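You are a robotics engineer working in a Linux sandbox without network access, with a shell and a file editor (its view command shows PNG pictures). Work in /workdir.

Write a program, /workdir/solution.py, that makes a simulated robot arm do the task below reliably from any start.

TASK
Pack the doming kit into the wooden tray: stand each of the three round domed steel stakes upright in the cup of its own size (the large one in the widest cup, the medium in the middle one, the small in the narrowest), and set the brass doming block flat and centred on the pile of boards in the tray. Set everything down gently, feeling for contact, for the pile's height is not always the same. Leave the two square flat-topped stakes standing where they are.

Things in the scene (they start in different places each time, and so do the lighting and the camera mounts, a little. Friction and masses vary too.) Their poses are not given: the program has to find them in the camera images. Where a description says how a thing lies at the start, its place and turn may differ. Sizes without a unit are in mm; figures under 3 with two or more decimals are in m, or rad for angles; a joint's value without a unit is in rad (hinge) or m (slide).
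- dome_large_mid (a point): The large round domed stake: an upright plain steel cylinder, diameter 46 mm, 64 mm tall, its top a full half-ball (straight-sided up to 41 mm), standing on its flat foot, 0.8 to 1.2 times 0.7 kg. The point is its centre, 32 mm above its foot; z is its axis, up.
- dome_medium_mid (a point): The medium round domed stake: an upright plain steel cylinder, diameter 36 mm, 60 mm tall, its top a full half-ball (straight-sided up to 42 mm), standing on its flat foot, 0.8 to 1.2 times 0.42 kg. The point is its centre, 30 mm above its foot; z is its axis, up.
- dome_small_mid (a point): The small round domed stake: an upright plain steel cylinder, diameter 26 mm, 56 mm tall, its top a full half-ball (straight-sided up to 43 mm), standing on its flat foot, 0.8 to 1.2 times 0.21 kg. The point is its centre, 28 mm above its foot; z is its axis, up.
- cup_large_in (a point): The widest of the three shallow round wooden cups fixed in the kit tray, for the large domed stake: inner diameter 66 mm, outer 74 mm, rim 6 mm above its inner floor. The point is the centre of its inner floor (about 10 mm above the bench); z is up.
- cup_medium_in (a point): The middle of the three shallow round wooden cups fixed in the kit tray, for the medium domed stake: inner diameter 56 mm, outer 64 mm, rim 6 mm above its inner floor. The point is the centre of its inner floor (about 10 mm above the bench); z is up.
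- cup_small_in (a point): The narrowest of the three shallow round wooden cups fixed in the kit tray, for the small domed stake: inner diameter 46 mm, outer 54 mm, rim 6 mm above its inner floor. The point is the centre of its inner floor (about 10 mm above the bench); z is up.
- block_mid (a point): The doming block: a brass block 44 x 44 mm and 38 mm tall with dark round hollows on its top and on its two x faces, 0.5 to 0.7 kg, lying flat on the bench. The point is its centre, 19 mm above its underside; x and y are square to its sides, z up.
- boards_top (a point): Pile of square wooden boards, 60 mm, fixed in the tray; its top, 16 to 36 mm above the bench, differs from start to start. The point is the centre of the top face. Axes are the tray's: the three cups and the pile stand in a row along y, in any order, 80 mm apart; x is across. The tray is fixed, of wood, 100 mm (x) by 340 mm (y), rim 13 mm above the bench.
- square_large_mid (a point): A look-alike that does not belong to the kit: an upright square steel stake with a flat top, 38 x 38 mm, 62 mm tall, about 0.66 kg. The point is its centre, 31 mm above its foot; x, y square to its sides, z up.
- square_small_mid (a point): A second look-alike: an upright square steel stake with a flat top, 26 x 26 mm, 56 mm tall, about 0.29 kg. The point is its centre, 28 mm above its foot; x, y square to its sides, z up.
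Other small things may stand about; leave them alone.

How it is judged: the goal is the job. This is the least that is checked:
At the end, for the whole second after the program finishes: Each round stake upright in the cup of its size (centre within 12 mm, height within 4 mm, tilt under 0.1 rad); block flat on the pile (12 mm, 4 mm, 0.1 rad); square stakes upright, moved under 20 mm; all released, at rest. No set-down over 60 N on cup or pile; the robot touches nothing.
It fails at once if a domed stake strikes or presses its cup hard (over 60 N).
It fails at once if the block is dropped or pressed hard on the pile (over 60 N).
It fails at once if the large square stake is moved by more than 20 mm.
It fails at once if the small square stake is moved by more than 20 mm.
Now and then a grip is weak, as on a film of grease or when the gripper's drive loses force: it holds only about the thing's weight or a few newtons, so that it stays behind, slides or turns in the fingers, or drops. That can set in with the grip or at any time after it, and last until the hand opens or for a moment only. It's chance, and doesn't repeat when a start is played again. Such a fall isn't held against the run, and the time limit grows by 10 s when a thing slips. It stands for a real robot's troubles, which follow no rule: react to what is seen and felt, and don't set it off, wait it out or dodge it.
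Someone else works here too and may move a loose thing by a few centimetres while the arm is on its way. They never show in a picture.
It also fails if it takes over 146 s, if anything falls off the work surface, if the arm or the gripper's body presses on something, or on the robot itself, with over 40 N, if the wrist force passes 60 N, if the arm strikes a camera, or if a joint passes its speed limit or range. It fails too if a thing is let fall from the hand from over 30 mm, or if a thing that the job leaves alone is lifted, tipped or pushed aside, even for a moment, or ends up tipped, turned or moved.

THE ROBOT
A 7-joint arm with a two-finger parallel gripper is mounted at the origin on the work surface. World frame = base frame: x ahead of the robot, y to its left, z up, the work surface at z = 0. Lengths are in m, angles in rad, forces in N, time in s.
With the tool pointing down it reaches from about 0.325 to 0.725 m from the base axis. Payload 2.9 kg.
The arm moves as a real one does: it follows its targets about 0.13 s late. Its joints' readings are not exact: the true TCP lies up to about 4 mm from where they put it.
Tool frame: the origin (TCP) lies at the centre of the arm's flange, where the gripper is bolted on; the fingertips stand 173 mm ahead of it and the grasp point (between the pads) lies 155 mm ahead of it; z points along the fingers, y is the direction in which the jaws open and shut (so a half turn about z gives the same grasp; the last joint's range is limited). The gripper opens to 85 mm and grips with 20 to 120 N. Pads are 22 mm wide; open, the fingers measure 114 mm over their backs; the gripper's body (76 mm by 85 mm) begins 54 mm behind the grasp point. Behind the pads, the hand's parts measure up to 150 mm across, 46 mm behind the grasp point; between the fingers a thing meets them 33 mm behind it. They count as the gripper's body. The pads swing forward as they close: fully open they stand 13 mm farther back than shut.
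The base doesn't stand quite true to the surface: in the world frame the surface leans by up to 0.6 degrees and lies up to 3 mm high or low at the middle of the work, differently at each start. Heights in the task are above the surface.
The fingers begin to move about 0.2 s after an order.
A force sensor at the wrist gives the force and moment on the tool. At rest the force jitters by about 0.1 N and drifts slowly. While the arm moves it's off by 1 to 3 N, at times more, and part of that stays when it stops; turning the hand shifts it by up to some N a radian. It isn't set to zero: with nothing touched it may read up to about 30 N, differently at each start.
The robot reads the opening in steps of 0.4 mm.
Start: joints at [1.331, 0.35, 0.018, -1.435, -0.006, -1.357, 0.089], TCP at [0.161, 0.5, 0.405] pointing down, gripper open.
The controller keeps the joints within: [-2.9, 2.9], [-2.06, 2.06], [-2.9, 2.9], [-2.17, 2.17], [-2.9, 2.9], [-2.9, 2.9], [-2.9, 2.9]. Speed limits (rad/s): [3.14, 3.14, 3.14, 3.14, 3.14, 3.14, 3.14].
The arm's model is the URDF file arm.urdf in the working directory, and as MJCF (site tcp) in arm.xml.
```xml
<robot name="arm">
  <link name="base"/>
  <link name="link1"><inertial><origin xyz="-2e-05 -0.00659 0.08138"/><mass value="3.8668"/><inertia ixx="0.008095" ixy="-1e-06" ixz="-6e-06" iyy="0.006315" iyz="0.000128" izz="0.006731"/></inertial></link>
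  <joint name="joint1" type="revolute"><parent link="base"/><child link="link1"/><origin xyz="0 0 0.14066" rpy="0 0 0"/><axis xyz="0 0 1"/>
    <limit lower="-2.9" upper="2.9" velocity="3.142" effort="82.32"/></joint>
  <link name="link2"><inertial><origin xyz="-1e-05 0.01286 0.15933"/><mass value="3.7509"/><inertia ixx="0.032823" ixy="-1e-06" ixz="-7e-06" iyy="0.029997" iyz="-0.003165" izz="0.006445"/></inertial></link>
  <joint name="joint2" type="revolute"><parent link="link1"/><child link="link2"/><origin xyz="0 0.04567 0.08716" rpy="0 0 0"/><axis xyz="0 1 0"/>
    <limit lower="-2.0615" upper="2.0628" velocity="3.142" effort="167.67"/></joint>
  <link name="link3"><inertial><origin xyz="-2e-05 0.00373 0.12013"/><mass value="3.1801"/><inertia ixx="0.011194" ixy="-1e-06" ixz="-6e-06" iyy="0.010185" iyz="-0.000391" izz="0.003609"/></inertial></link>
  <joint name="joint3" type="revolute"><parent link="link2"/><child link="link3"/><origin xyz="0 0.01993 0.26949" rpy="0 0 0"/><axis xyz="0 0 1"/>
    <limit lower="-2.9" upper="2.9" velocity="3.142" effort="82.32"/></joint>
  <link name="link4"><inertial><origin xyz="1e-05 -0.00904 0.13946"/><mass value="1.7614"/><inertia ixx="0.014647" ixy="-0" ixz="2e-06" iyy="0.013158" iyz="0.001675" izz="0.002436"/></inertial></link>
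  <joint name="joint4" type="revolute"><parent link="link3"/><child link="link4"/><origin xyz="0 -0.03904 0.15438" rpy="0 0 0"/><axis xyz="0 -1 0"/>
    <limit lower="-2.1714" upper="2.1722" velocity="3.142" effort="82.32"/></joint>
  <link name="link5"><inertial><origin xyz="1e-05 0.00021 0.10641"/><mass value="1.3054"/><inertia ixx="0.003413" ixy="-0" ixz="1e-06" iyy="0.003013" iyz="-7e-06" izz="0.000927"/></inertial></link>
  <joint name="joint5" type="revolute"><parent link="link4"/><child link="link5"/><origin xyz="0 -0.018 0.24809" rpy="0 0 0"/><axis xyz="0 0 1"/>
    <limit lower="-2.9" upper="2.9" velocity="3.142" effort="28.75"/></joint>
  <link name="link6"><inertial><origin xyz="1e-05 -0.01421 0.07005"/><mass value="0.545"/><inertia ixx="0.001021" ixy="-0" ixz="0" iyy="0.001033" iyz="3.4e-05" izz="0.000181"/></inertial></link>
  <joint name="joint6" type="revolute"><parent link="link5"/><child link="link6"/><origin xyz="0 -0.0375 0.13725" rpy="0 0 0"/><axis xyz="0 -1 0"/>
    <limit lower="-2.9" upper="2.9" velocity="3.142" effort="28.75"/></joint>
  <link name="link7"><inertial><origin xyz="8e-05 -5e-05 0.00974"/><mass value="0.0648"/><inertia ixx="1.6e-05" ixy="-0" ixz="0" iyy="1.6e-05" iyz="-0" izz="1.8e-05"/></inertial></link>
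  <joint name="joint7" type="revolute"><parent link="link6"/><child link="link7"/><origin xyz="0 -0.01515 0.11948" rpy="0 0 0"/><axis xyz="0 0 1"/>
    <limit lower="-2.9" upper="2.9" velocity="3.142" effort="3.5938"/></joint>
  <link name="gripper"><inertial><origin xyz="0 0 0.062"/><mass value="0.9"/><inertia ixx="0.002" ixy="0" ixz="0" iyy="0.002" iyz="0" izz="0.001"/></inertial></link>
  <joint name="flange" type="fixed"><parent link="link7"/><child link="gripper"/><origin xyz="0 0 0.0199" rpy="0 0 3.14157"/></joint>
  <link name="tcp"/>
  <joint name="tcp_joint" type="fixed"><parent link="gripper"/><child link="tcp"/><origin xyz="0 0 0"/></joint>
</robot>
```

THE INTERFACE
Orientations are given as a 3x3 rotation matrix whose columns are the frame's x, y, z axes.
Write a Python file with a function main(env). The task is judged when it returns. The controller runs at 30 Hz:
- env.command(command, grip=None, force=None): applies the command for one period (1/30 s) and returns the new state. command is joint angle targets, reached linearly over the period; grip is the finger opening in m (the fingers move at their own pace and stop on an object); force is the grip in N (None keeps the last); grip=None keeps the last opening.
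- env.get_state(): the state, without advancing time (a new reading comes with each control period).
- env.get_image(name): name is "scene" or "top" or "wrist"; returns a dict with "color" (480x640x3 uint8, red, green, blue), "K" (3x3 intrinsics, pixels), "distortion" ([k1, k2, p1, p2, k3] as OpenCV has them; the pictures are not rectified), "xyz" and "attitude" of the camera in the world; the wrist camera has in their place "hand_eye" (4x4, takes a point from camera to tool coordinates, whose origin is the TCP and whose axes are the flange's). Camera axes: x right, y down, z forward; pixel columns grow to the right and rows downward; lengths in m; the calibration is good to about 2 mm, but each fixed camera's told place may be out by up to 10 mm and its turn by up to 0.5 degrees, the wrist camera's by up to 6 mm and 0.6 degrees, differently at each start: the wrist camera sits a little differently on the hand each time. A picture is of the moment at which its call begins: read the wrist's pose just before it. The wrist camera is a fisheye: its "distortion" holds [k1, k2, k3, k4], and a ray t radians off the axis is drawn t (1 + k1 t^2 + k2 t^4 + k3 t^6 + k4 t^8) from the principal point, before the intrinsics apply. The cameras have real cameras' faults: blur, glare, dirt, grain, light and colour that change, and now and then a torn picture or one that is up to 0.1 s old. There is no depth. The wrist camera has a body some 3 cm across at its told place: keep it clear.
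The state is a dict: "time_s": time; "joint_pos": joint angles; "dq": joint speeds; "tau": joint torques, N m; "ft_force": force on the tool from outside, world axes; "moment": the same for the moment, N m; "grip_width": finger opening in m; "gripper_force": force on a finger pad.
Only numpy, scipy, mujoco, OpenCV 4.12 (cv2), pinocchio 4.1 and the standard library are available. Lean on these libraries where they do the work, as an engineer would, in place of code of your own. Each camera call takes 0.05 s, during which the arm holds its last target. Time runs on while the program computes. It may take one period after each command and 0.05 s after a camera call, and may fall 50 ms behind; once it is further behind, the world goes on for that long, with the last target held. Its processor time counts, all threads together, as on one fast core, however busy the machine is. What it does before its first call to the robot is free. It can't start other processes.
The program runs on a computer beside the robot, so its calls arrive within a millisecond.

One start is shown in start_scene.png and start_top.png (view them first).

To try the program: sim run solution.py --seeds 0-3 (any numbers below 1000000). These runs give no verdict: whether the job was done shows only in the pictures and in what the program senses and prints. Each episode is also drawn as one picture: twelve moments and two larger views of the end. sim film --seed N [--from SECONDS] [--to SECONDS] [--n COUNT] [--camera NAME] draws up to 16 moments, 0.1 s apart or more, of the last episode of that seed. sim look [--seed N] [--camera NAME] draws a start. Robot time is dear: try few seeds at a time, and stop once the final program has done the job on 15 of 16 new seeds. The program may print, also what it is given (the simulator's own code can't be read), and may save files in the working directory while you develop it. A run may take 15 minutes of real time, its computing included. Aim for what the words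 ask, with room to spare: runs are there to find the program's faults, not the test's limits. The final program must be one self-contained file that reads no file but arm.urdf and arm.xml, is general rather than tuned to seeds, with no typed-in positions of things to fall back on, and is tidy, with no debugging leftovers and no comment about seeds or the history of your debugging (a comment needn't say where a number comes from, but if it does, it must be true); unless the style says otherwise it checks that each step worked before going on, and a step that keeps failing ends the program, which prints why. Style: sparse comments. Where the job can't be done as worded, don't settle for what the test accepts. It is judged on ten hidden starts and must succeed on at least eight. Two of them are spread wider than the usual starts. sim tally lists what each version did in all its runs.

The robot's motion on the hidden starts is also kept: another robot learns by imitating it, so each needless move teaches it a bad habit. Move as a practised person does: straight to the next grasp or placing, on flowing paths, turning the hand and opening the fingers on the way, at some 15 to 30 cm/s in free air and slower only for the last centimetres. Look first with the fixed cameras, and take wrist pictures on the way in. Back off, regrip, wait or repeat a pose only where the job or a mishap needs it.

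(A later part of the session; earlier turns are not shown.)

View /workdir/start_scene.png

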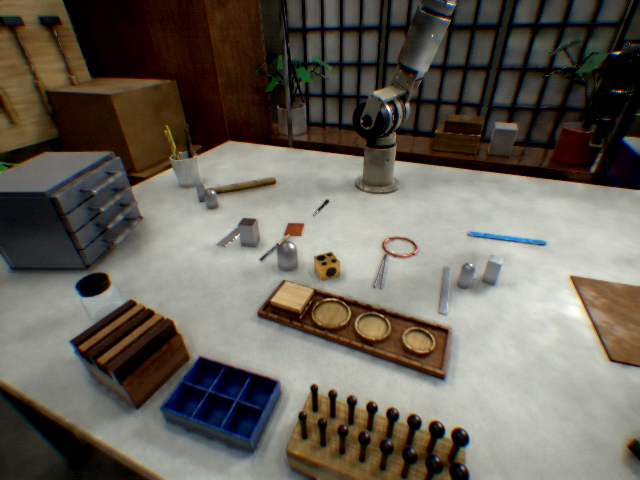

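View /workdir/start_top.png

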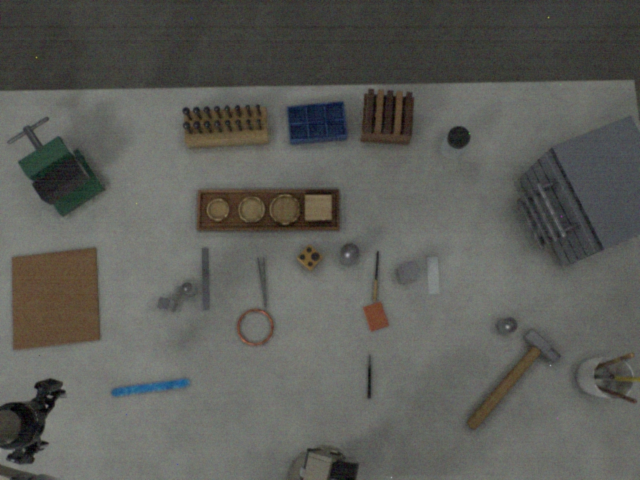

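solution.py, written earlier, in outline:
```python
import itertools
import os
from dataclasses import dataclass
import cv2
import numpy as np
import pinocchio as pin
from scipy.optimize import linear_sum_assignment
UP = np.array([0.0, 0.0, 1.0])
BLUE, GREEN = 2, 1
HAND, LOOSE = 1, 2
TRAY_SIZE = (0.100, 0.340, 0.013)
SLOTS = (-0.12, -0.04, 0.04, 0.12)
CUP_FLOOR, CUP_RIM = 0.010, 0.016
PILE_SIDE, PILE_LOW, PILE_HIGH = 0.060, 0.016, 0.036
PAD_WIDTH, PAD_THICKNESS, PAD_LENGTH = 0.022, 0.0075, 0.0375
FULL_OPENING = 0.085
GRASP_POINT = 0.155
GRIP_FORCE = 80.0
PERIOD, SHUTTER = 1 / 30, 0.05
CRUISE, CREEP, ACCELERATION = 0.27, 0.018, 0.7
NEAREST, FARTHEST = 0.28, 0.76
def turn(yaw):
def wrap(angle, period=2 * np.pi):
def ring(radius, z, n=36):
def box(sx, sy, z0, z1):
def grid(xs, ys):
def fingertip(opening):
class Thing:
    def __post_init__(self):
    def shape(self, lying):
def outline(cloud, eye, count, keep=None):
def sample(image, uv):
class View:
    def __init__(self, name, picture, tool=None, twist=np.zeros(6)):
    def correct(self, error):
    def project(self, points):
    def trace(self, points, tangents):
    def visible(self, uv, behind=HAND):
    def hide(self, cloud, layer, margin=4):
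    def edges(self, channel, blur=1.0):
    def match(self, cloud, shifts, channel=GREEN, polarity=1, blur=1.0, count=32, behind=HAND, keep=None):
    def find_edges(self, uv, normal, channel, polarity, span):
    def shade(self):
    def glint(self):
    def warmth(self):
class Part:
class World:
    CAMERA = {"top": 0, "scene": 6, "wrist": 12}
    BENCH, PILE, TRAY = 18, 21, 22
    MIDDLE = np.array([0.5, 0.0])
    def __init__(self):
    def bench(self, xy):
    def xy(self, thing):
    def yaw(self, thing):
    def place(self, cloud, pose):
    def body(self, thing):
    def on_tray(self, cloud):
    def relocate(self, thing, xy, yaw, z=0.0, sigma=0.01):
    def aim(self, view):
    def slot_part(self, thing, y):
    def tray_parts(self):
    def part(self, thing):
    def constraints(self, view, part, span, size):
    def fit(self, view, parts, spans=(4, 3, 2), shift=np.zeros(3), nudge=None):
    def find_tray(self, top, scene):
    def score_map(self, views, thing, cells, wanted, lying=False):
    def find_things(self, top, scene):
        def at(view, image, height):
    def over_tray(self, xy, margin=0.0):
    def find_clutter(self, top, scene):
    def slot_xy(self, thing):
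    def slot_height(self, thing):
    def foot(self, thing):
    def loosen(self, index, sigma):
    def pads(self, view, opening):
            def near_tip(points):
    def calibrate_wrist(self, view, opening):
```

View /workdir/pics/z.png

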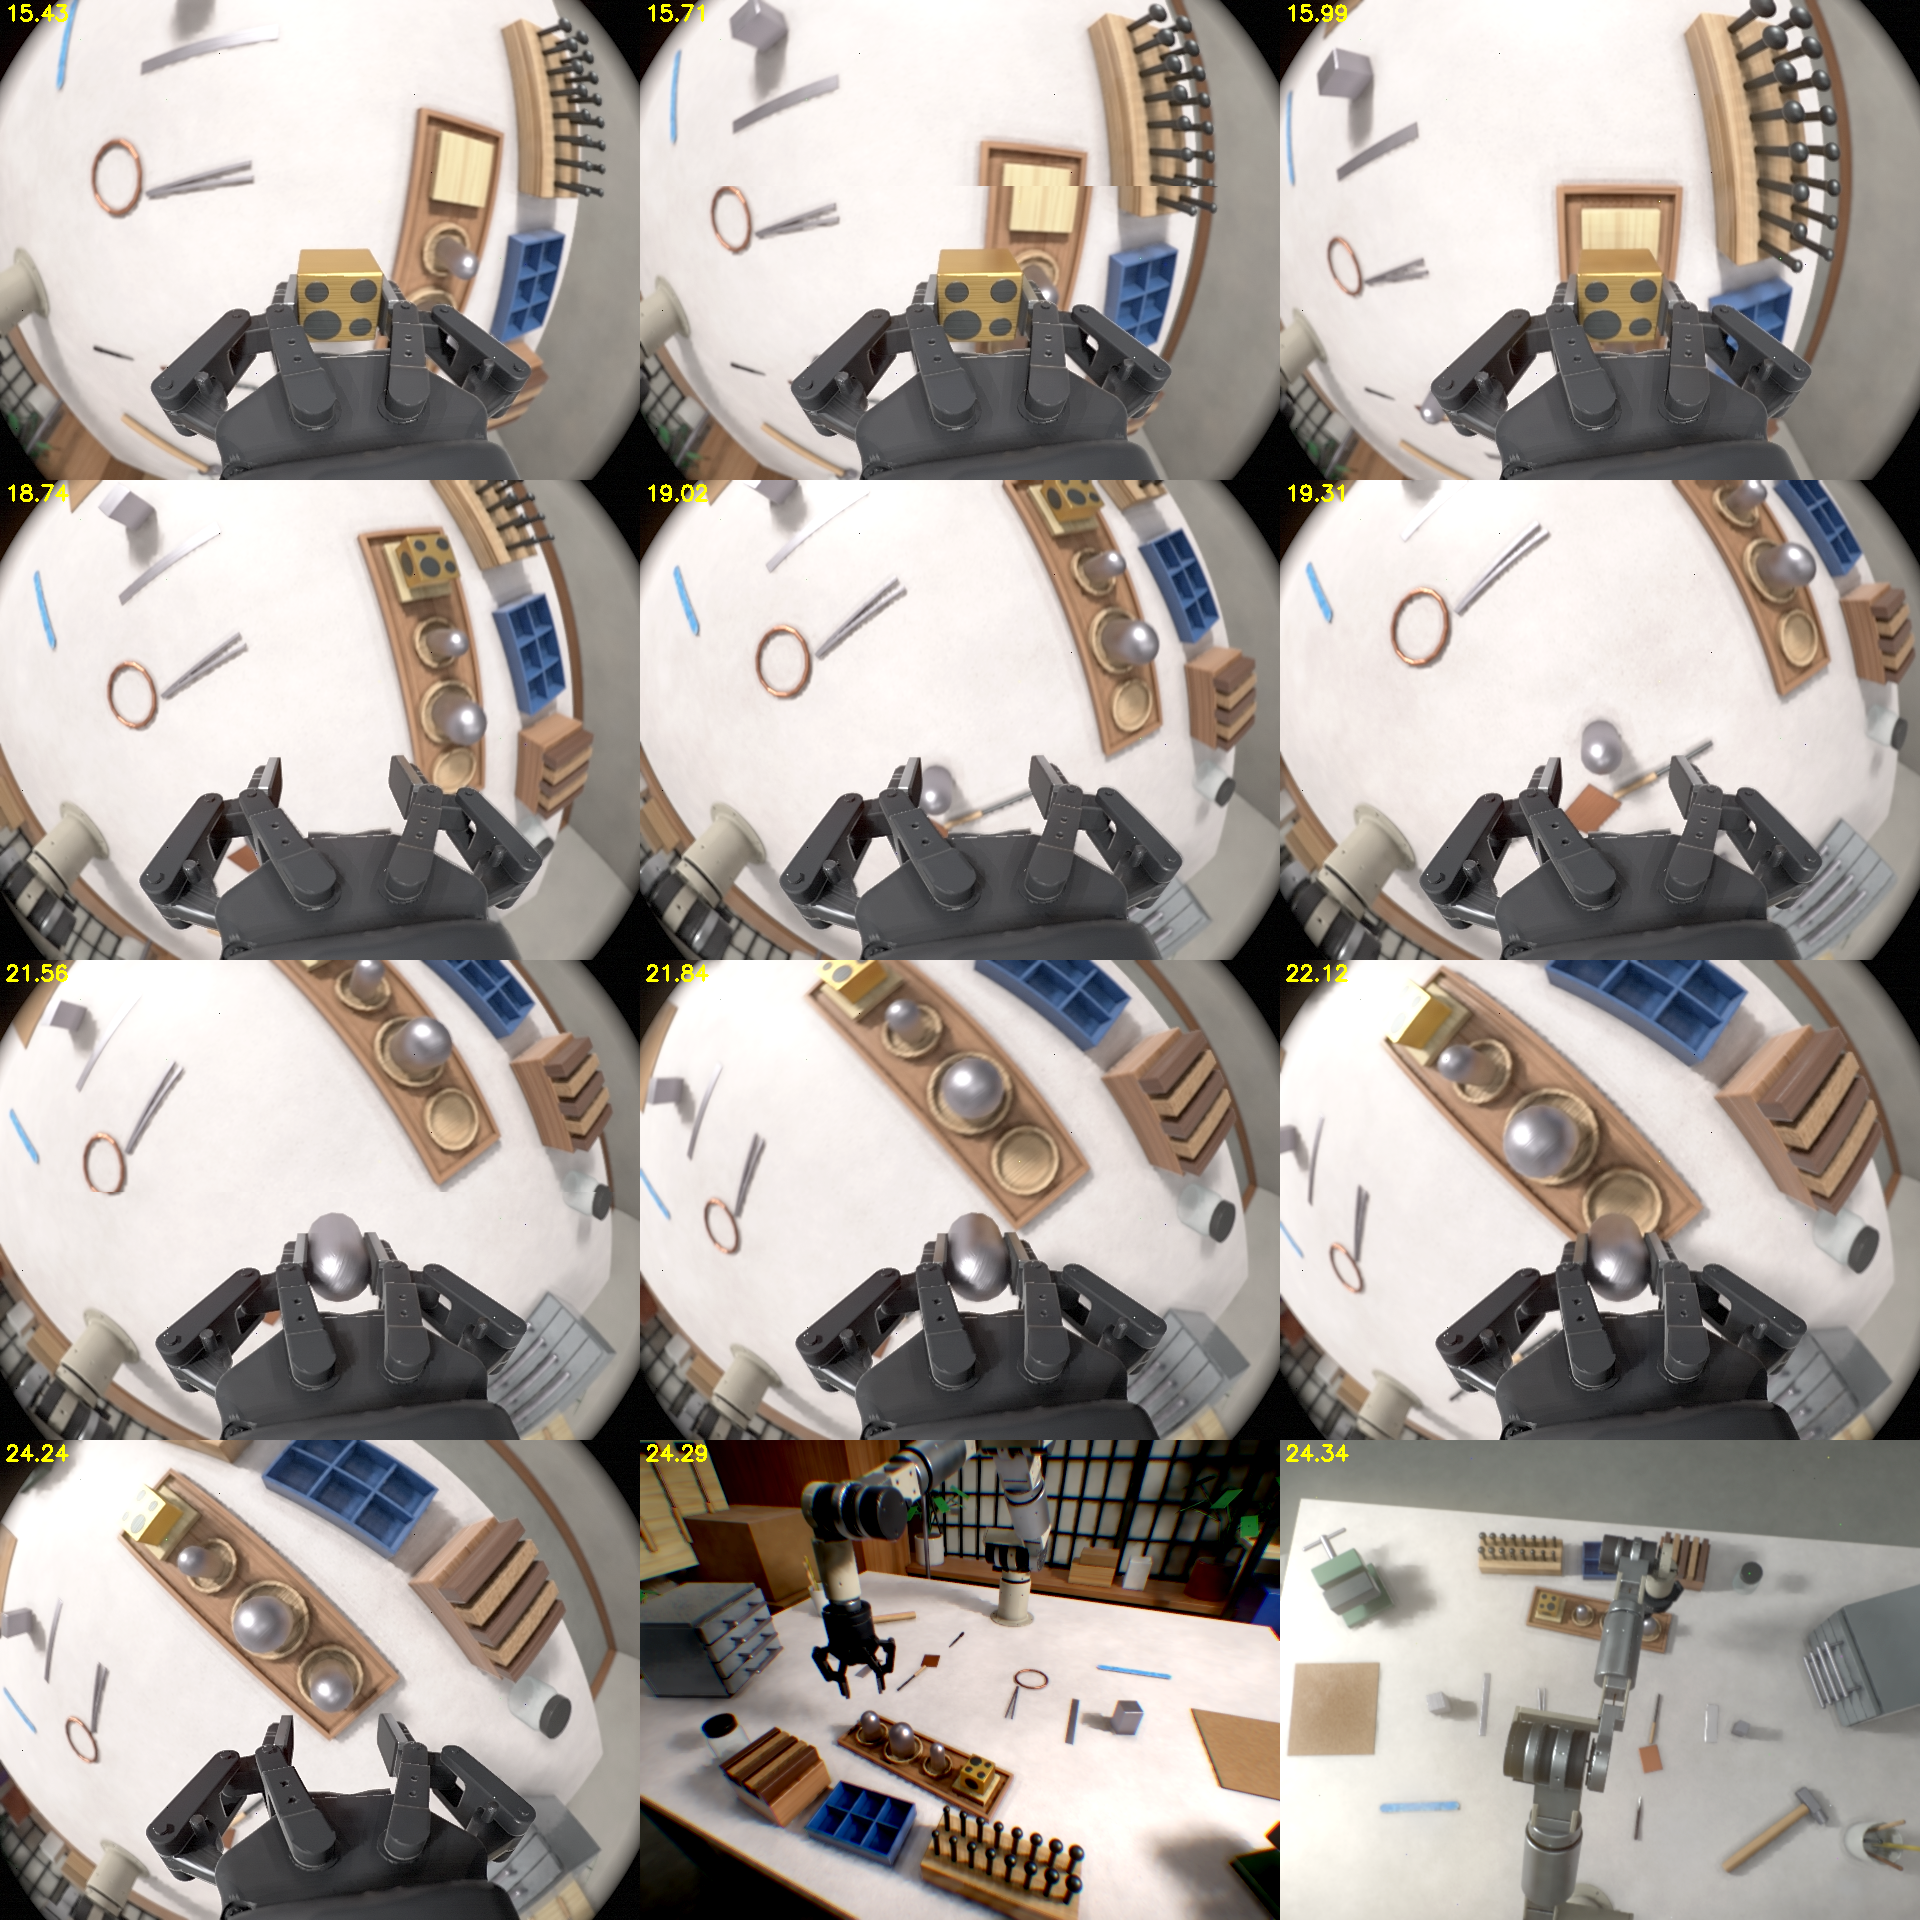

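```bash
cd /workdir; cat > dev/t3.py <<'E'
import sys,pickle; sys.path.insert(0,'.')
from solution import *
np.set_printoptions(precision=2,suppress=True,linewidth=200)
arm=Arm(); out=[]
for r in (2,3,4):
    log=pickle.load(open(f'data/r{r}.pkl','rb')); w=World(); first=True
    for e in log:
        if e[0]!='i': s=e[-1]; continue
        if e[1]!='wrist': continue
        v=View('wrist',e[2],arm.tool(s['joint_pos'])); o=s['grip_width']
        if first: w.calibrate_wrist(v,o); first=False; continue
        if s['gripper_force']<20: continue
        th=min(w.kit,key=lambda t:abs(t.width-o-(.0024 if t.domed else .0012))); w.aim(v)
        for c in hand_clouds(o+.002): v.hide(carried(v.tool,c),1,2)
        cloud=carried(v.tool,th.cloud*[1,-1,-1]+(GRASP_POINT+th.grasp_height)*UP)
        dx,dz=np.arange(-.006,.0061,.001),np.arange(-.006,.03,.001)
        g=grid(dx,dz).reshape(-1,2); sh=np.c_[g[:,0],0*g[:,0],g[:,1]]@v.tool.rotation.T
        sc=np.maximum(v.match(cloud,sh,th.channel,1,count=64),v.match(cloud,sh,th.channel,-1,count=64))
        print(r,th.name,'%.2f'%sc.max(),g[sc.argmax()]*1000,'prof',sc.reshape(len(dx),-1).max(0)[::3])
        a=(255*(v.color[...,::-1]/np.percentile(v.color,95)).clip(0,1)**.7).astype('u1'); a=cv2.resize(a,None,fx=2,fy=2)
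        uv=v.project(outline(cloud+sh[sc.argmax()],v.eye,64)[0])
        for u,k in zip(uv,v.visible(uv)): cv2.circle(a,tuple(np.int32((u+.5)*2)),1,(0,0,255) if k else (255,0,0),-1)
        out.append(a[450:750,520:820])
cv2.imwrite('pics/z.png',np.vstack([np.hstack(out[i:i+6]) for i in range(0,36,6)]))
E
python dev/t3.py
```

View /workdir/pics/z.png

```text
2 medium stake 0.60 [-2.  4.] prof [0.22 0.25 0.36 0.55 0.55 0.39 0.33 0.31 0.2  0.17 0.18 0.17]
2 medium stake 0.33 [-3.  5.] prof [0.06 0.1  0.16 0.28 0.32 0.25 0.21 0.2  0.11 0.05 0.07 0.08]
2 medium stake 0.50 [-2.  4.] prof [0.26 0.28 0.28 0.47 0.46 0.38 0.33 0.3  0.21 0.19 0.22 0.22]
2 small stake 0.47 [-3.  2.] prof [0.21 0.28 0.41 0.43 0.33 0.27 0.18 0.09 0.1  0.11 0.1  0.05]
2 small stake 0.33 [-3.  2.] prof [0.14 0.17 0.3  0.3  0.24 0.21 0.11 0.1  0.09 0.07 0.06 0.06]
2 small stake 0.31 [-3.  2.] prof [0.23 0.22 0.3  0.3  0.24 0.25 0.18 0.11 0.11 0.13 0.1  0.08]
2 block 0.60 [-1.  1.] prof [0.28 0.38 0.55 0.58 0.42 0.37 0.31 0.22 0.12 0.1  0.11 0.11]
2 block 0.62 [-1.  1.] prof [0.31 0.44 0.6  0.59 0.45 0.39 0.35 0.25 0.24 0.21 0.18 0.17]
2 block 0.52 [-2.  2.] prof [0.28 0.39 0.5  0.49 0.4  0.37 0.33 0.24 0.09 0.09 0.09 0.09]
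2 large stake 0.51 [-3.  1.] prof [0.24 0.34 0.5  0.44 0.26 0.21 0.21 0.2  0.13 0.16 0.2  0.2 ]
2 large stake 0.45 [-2.  0.] prof [0.25 0.33 0.45 0.35 0.17 0.19 0.22 0.2  0.22 0.24 0.27 0.28]
2 large stake 0.39 [-4.  5.] prof [0.27 0.32 0.34 0.35 0.38 0.28 0.22 0.14 0.11 0.13 0.15 0.17]
3 large stake 0.49 [0. 2.] prof [0.1  0.26 0.36 0.49 0.38 0.27 0.21 0.2  0.21 0.2  0.15 0.16]
3 large stake 0.39 [-2.  4.] prof [0.15 0.17 0.24 0.38 0.32 0.25 0.22 0.2  0.2  0.16 0.11 0.11]
3 large stake 0.53 [-1.  3.] prof [0.22 0.26 0.34 0.53 0.46 0.37 0.32 0.24 0.24 0.26 0.26 0.25]
3 medium stake 0.61 [-2.  2.] prof [0.23 0.29 0.51 0.59 0.42 0.31 0.3  0.28 0.2  0.16 0.19 0.19]
3 medium stake 0.44 [-3.  3.] prof [0.19 0.24 0.35 0.44 0.35 0.17 0.17 0.19 0.19 0.11 0.07 0.09]
3 medium stake 0.56 [-2.  2.] prof [0.2  0.24 0.45 0.55 0.41 0.29 0.27 0.23 0.17 0.15 0.14 0.14]
3 small stake 0.50 [-3.  4.] prof [0.21 0.28 0.42 0.5  0.42 0.31 0.26 0.21 0.1  0.13 0.12 0.12]
3 small stake 0.19 [-3.  4.] prof [0.06 0.08 0.13 0.17 0.15 0.1  0.07 0.08 0.03 0.02 0.02 0.02]
3 small stake 0.38 [-2.  3.] prof [0.19 0.21 0.32 0.38 0.32 0.25 0.2  0.17 0.09 0.11 0.1  0.09]
3 block 0.45 [-3.  4.] prof [0.18 0.25 0.32 0.44 0.35 0.28 0.2  0.16 0.07 0.1  0.08 0.05]
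3 block 0.28 [-2.  3.] prof [0.2  0.21 0.24 0.28 0.24 0.23 0.17 0.11 0.12 0.13 0.12 0.12]
3 block 0.42 [-4.  8.] prof [0.3  0.28 0.33 0.36 0.41 0.41 0.36 0.24 0.12 0.11 0.11 0.09]
4 large stake 0.62 [-1.  1.] prof [0.32 0.37 0.53 0.61 0.45 0.41 0.35 0.29 0.27 0.2  0.17 0.18]
4 large stake 0.39 [-2.  3.] prof [0.19 0.24 0.32 0.39 0.34 0.31 0.25 0.22 0.18 0.16 0.13 0.14]
4 large stake 0.39 [-2.  3.] prof [0.21 0.24 0.31 0.39 0.32 0.32 0.25 0.22 0.23 0.23 0.22 0.21]
4 small stake 0.49 [-2.  2.] prof [0.24 0.34 0.48 0.48 0.35 0.26 0.22 0.17 0.12 0.13 0.12 0.11]
4 small stake 0.19 [-3.  3.] prof [0.09 0.12 0.17 0.19 0.14 0.07 0.05 0.07 0.07 0.08 0.06 0.02]
4 small stake 0.29 [-2.  1.] prof [0.24 0.25 0.29 0.27 0.26 0.21 0.19 0.15 0.15 0.15 0.15 0.15]
4 block 0.61 [-2.  2.] prof [0.32 0.36 0.61 0.54 0.41 0.39 0.38 0.29 0.13 0.13 0.12 0.12]
4 block 0.42 [-2.  2.] prof [0.21 0.26 0.38 0.39 0.33 0.33 0.32 0.22 0.08 0.1  0.12 0.1 ]
4 block 0.41 [-2.  2.] prof [0.23 0.27 0.35 0.4  0.37 0.35 0.34 0.24 0.09 0.09 0.12 0.14]
4 medium stake 0.56 [-2.  0.] prof [0.28 0.37 0.56 0.5  0.35 0.3  0.29 0.2  0.14 0.14 0.13 0.12]
4 medium stake 0.57 [-2.  0.] prof [0.28 0.4  0.57 0.52 0.37 0.3  0.31 0.21 0.14 0.16 0.17 0.15]
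4 medium stake 0.46 [-3.  1.] prof [0.2  0.28 0.45 0.45 0.34 0.22 0.17 0.19 0.18 0.17 0.18 0.18]
```

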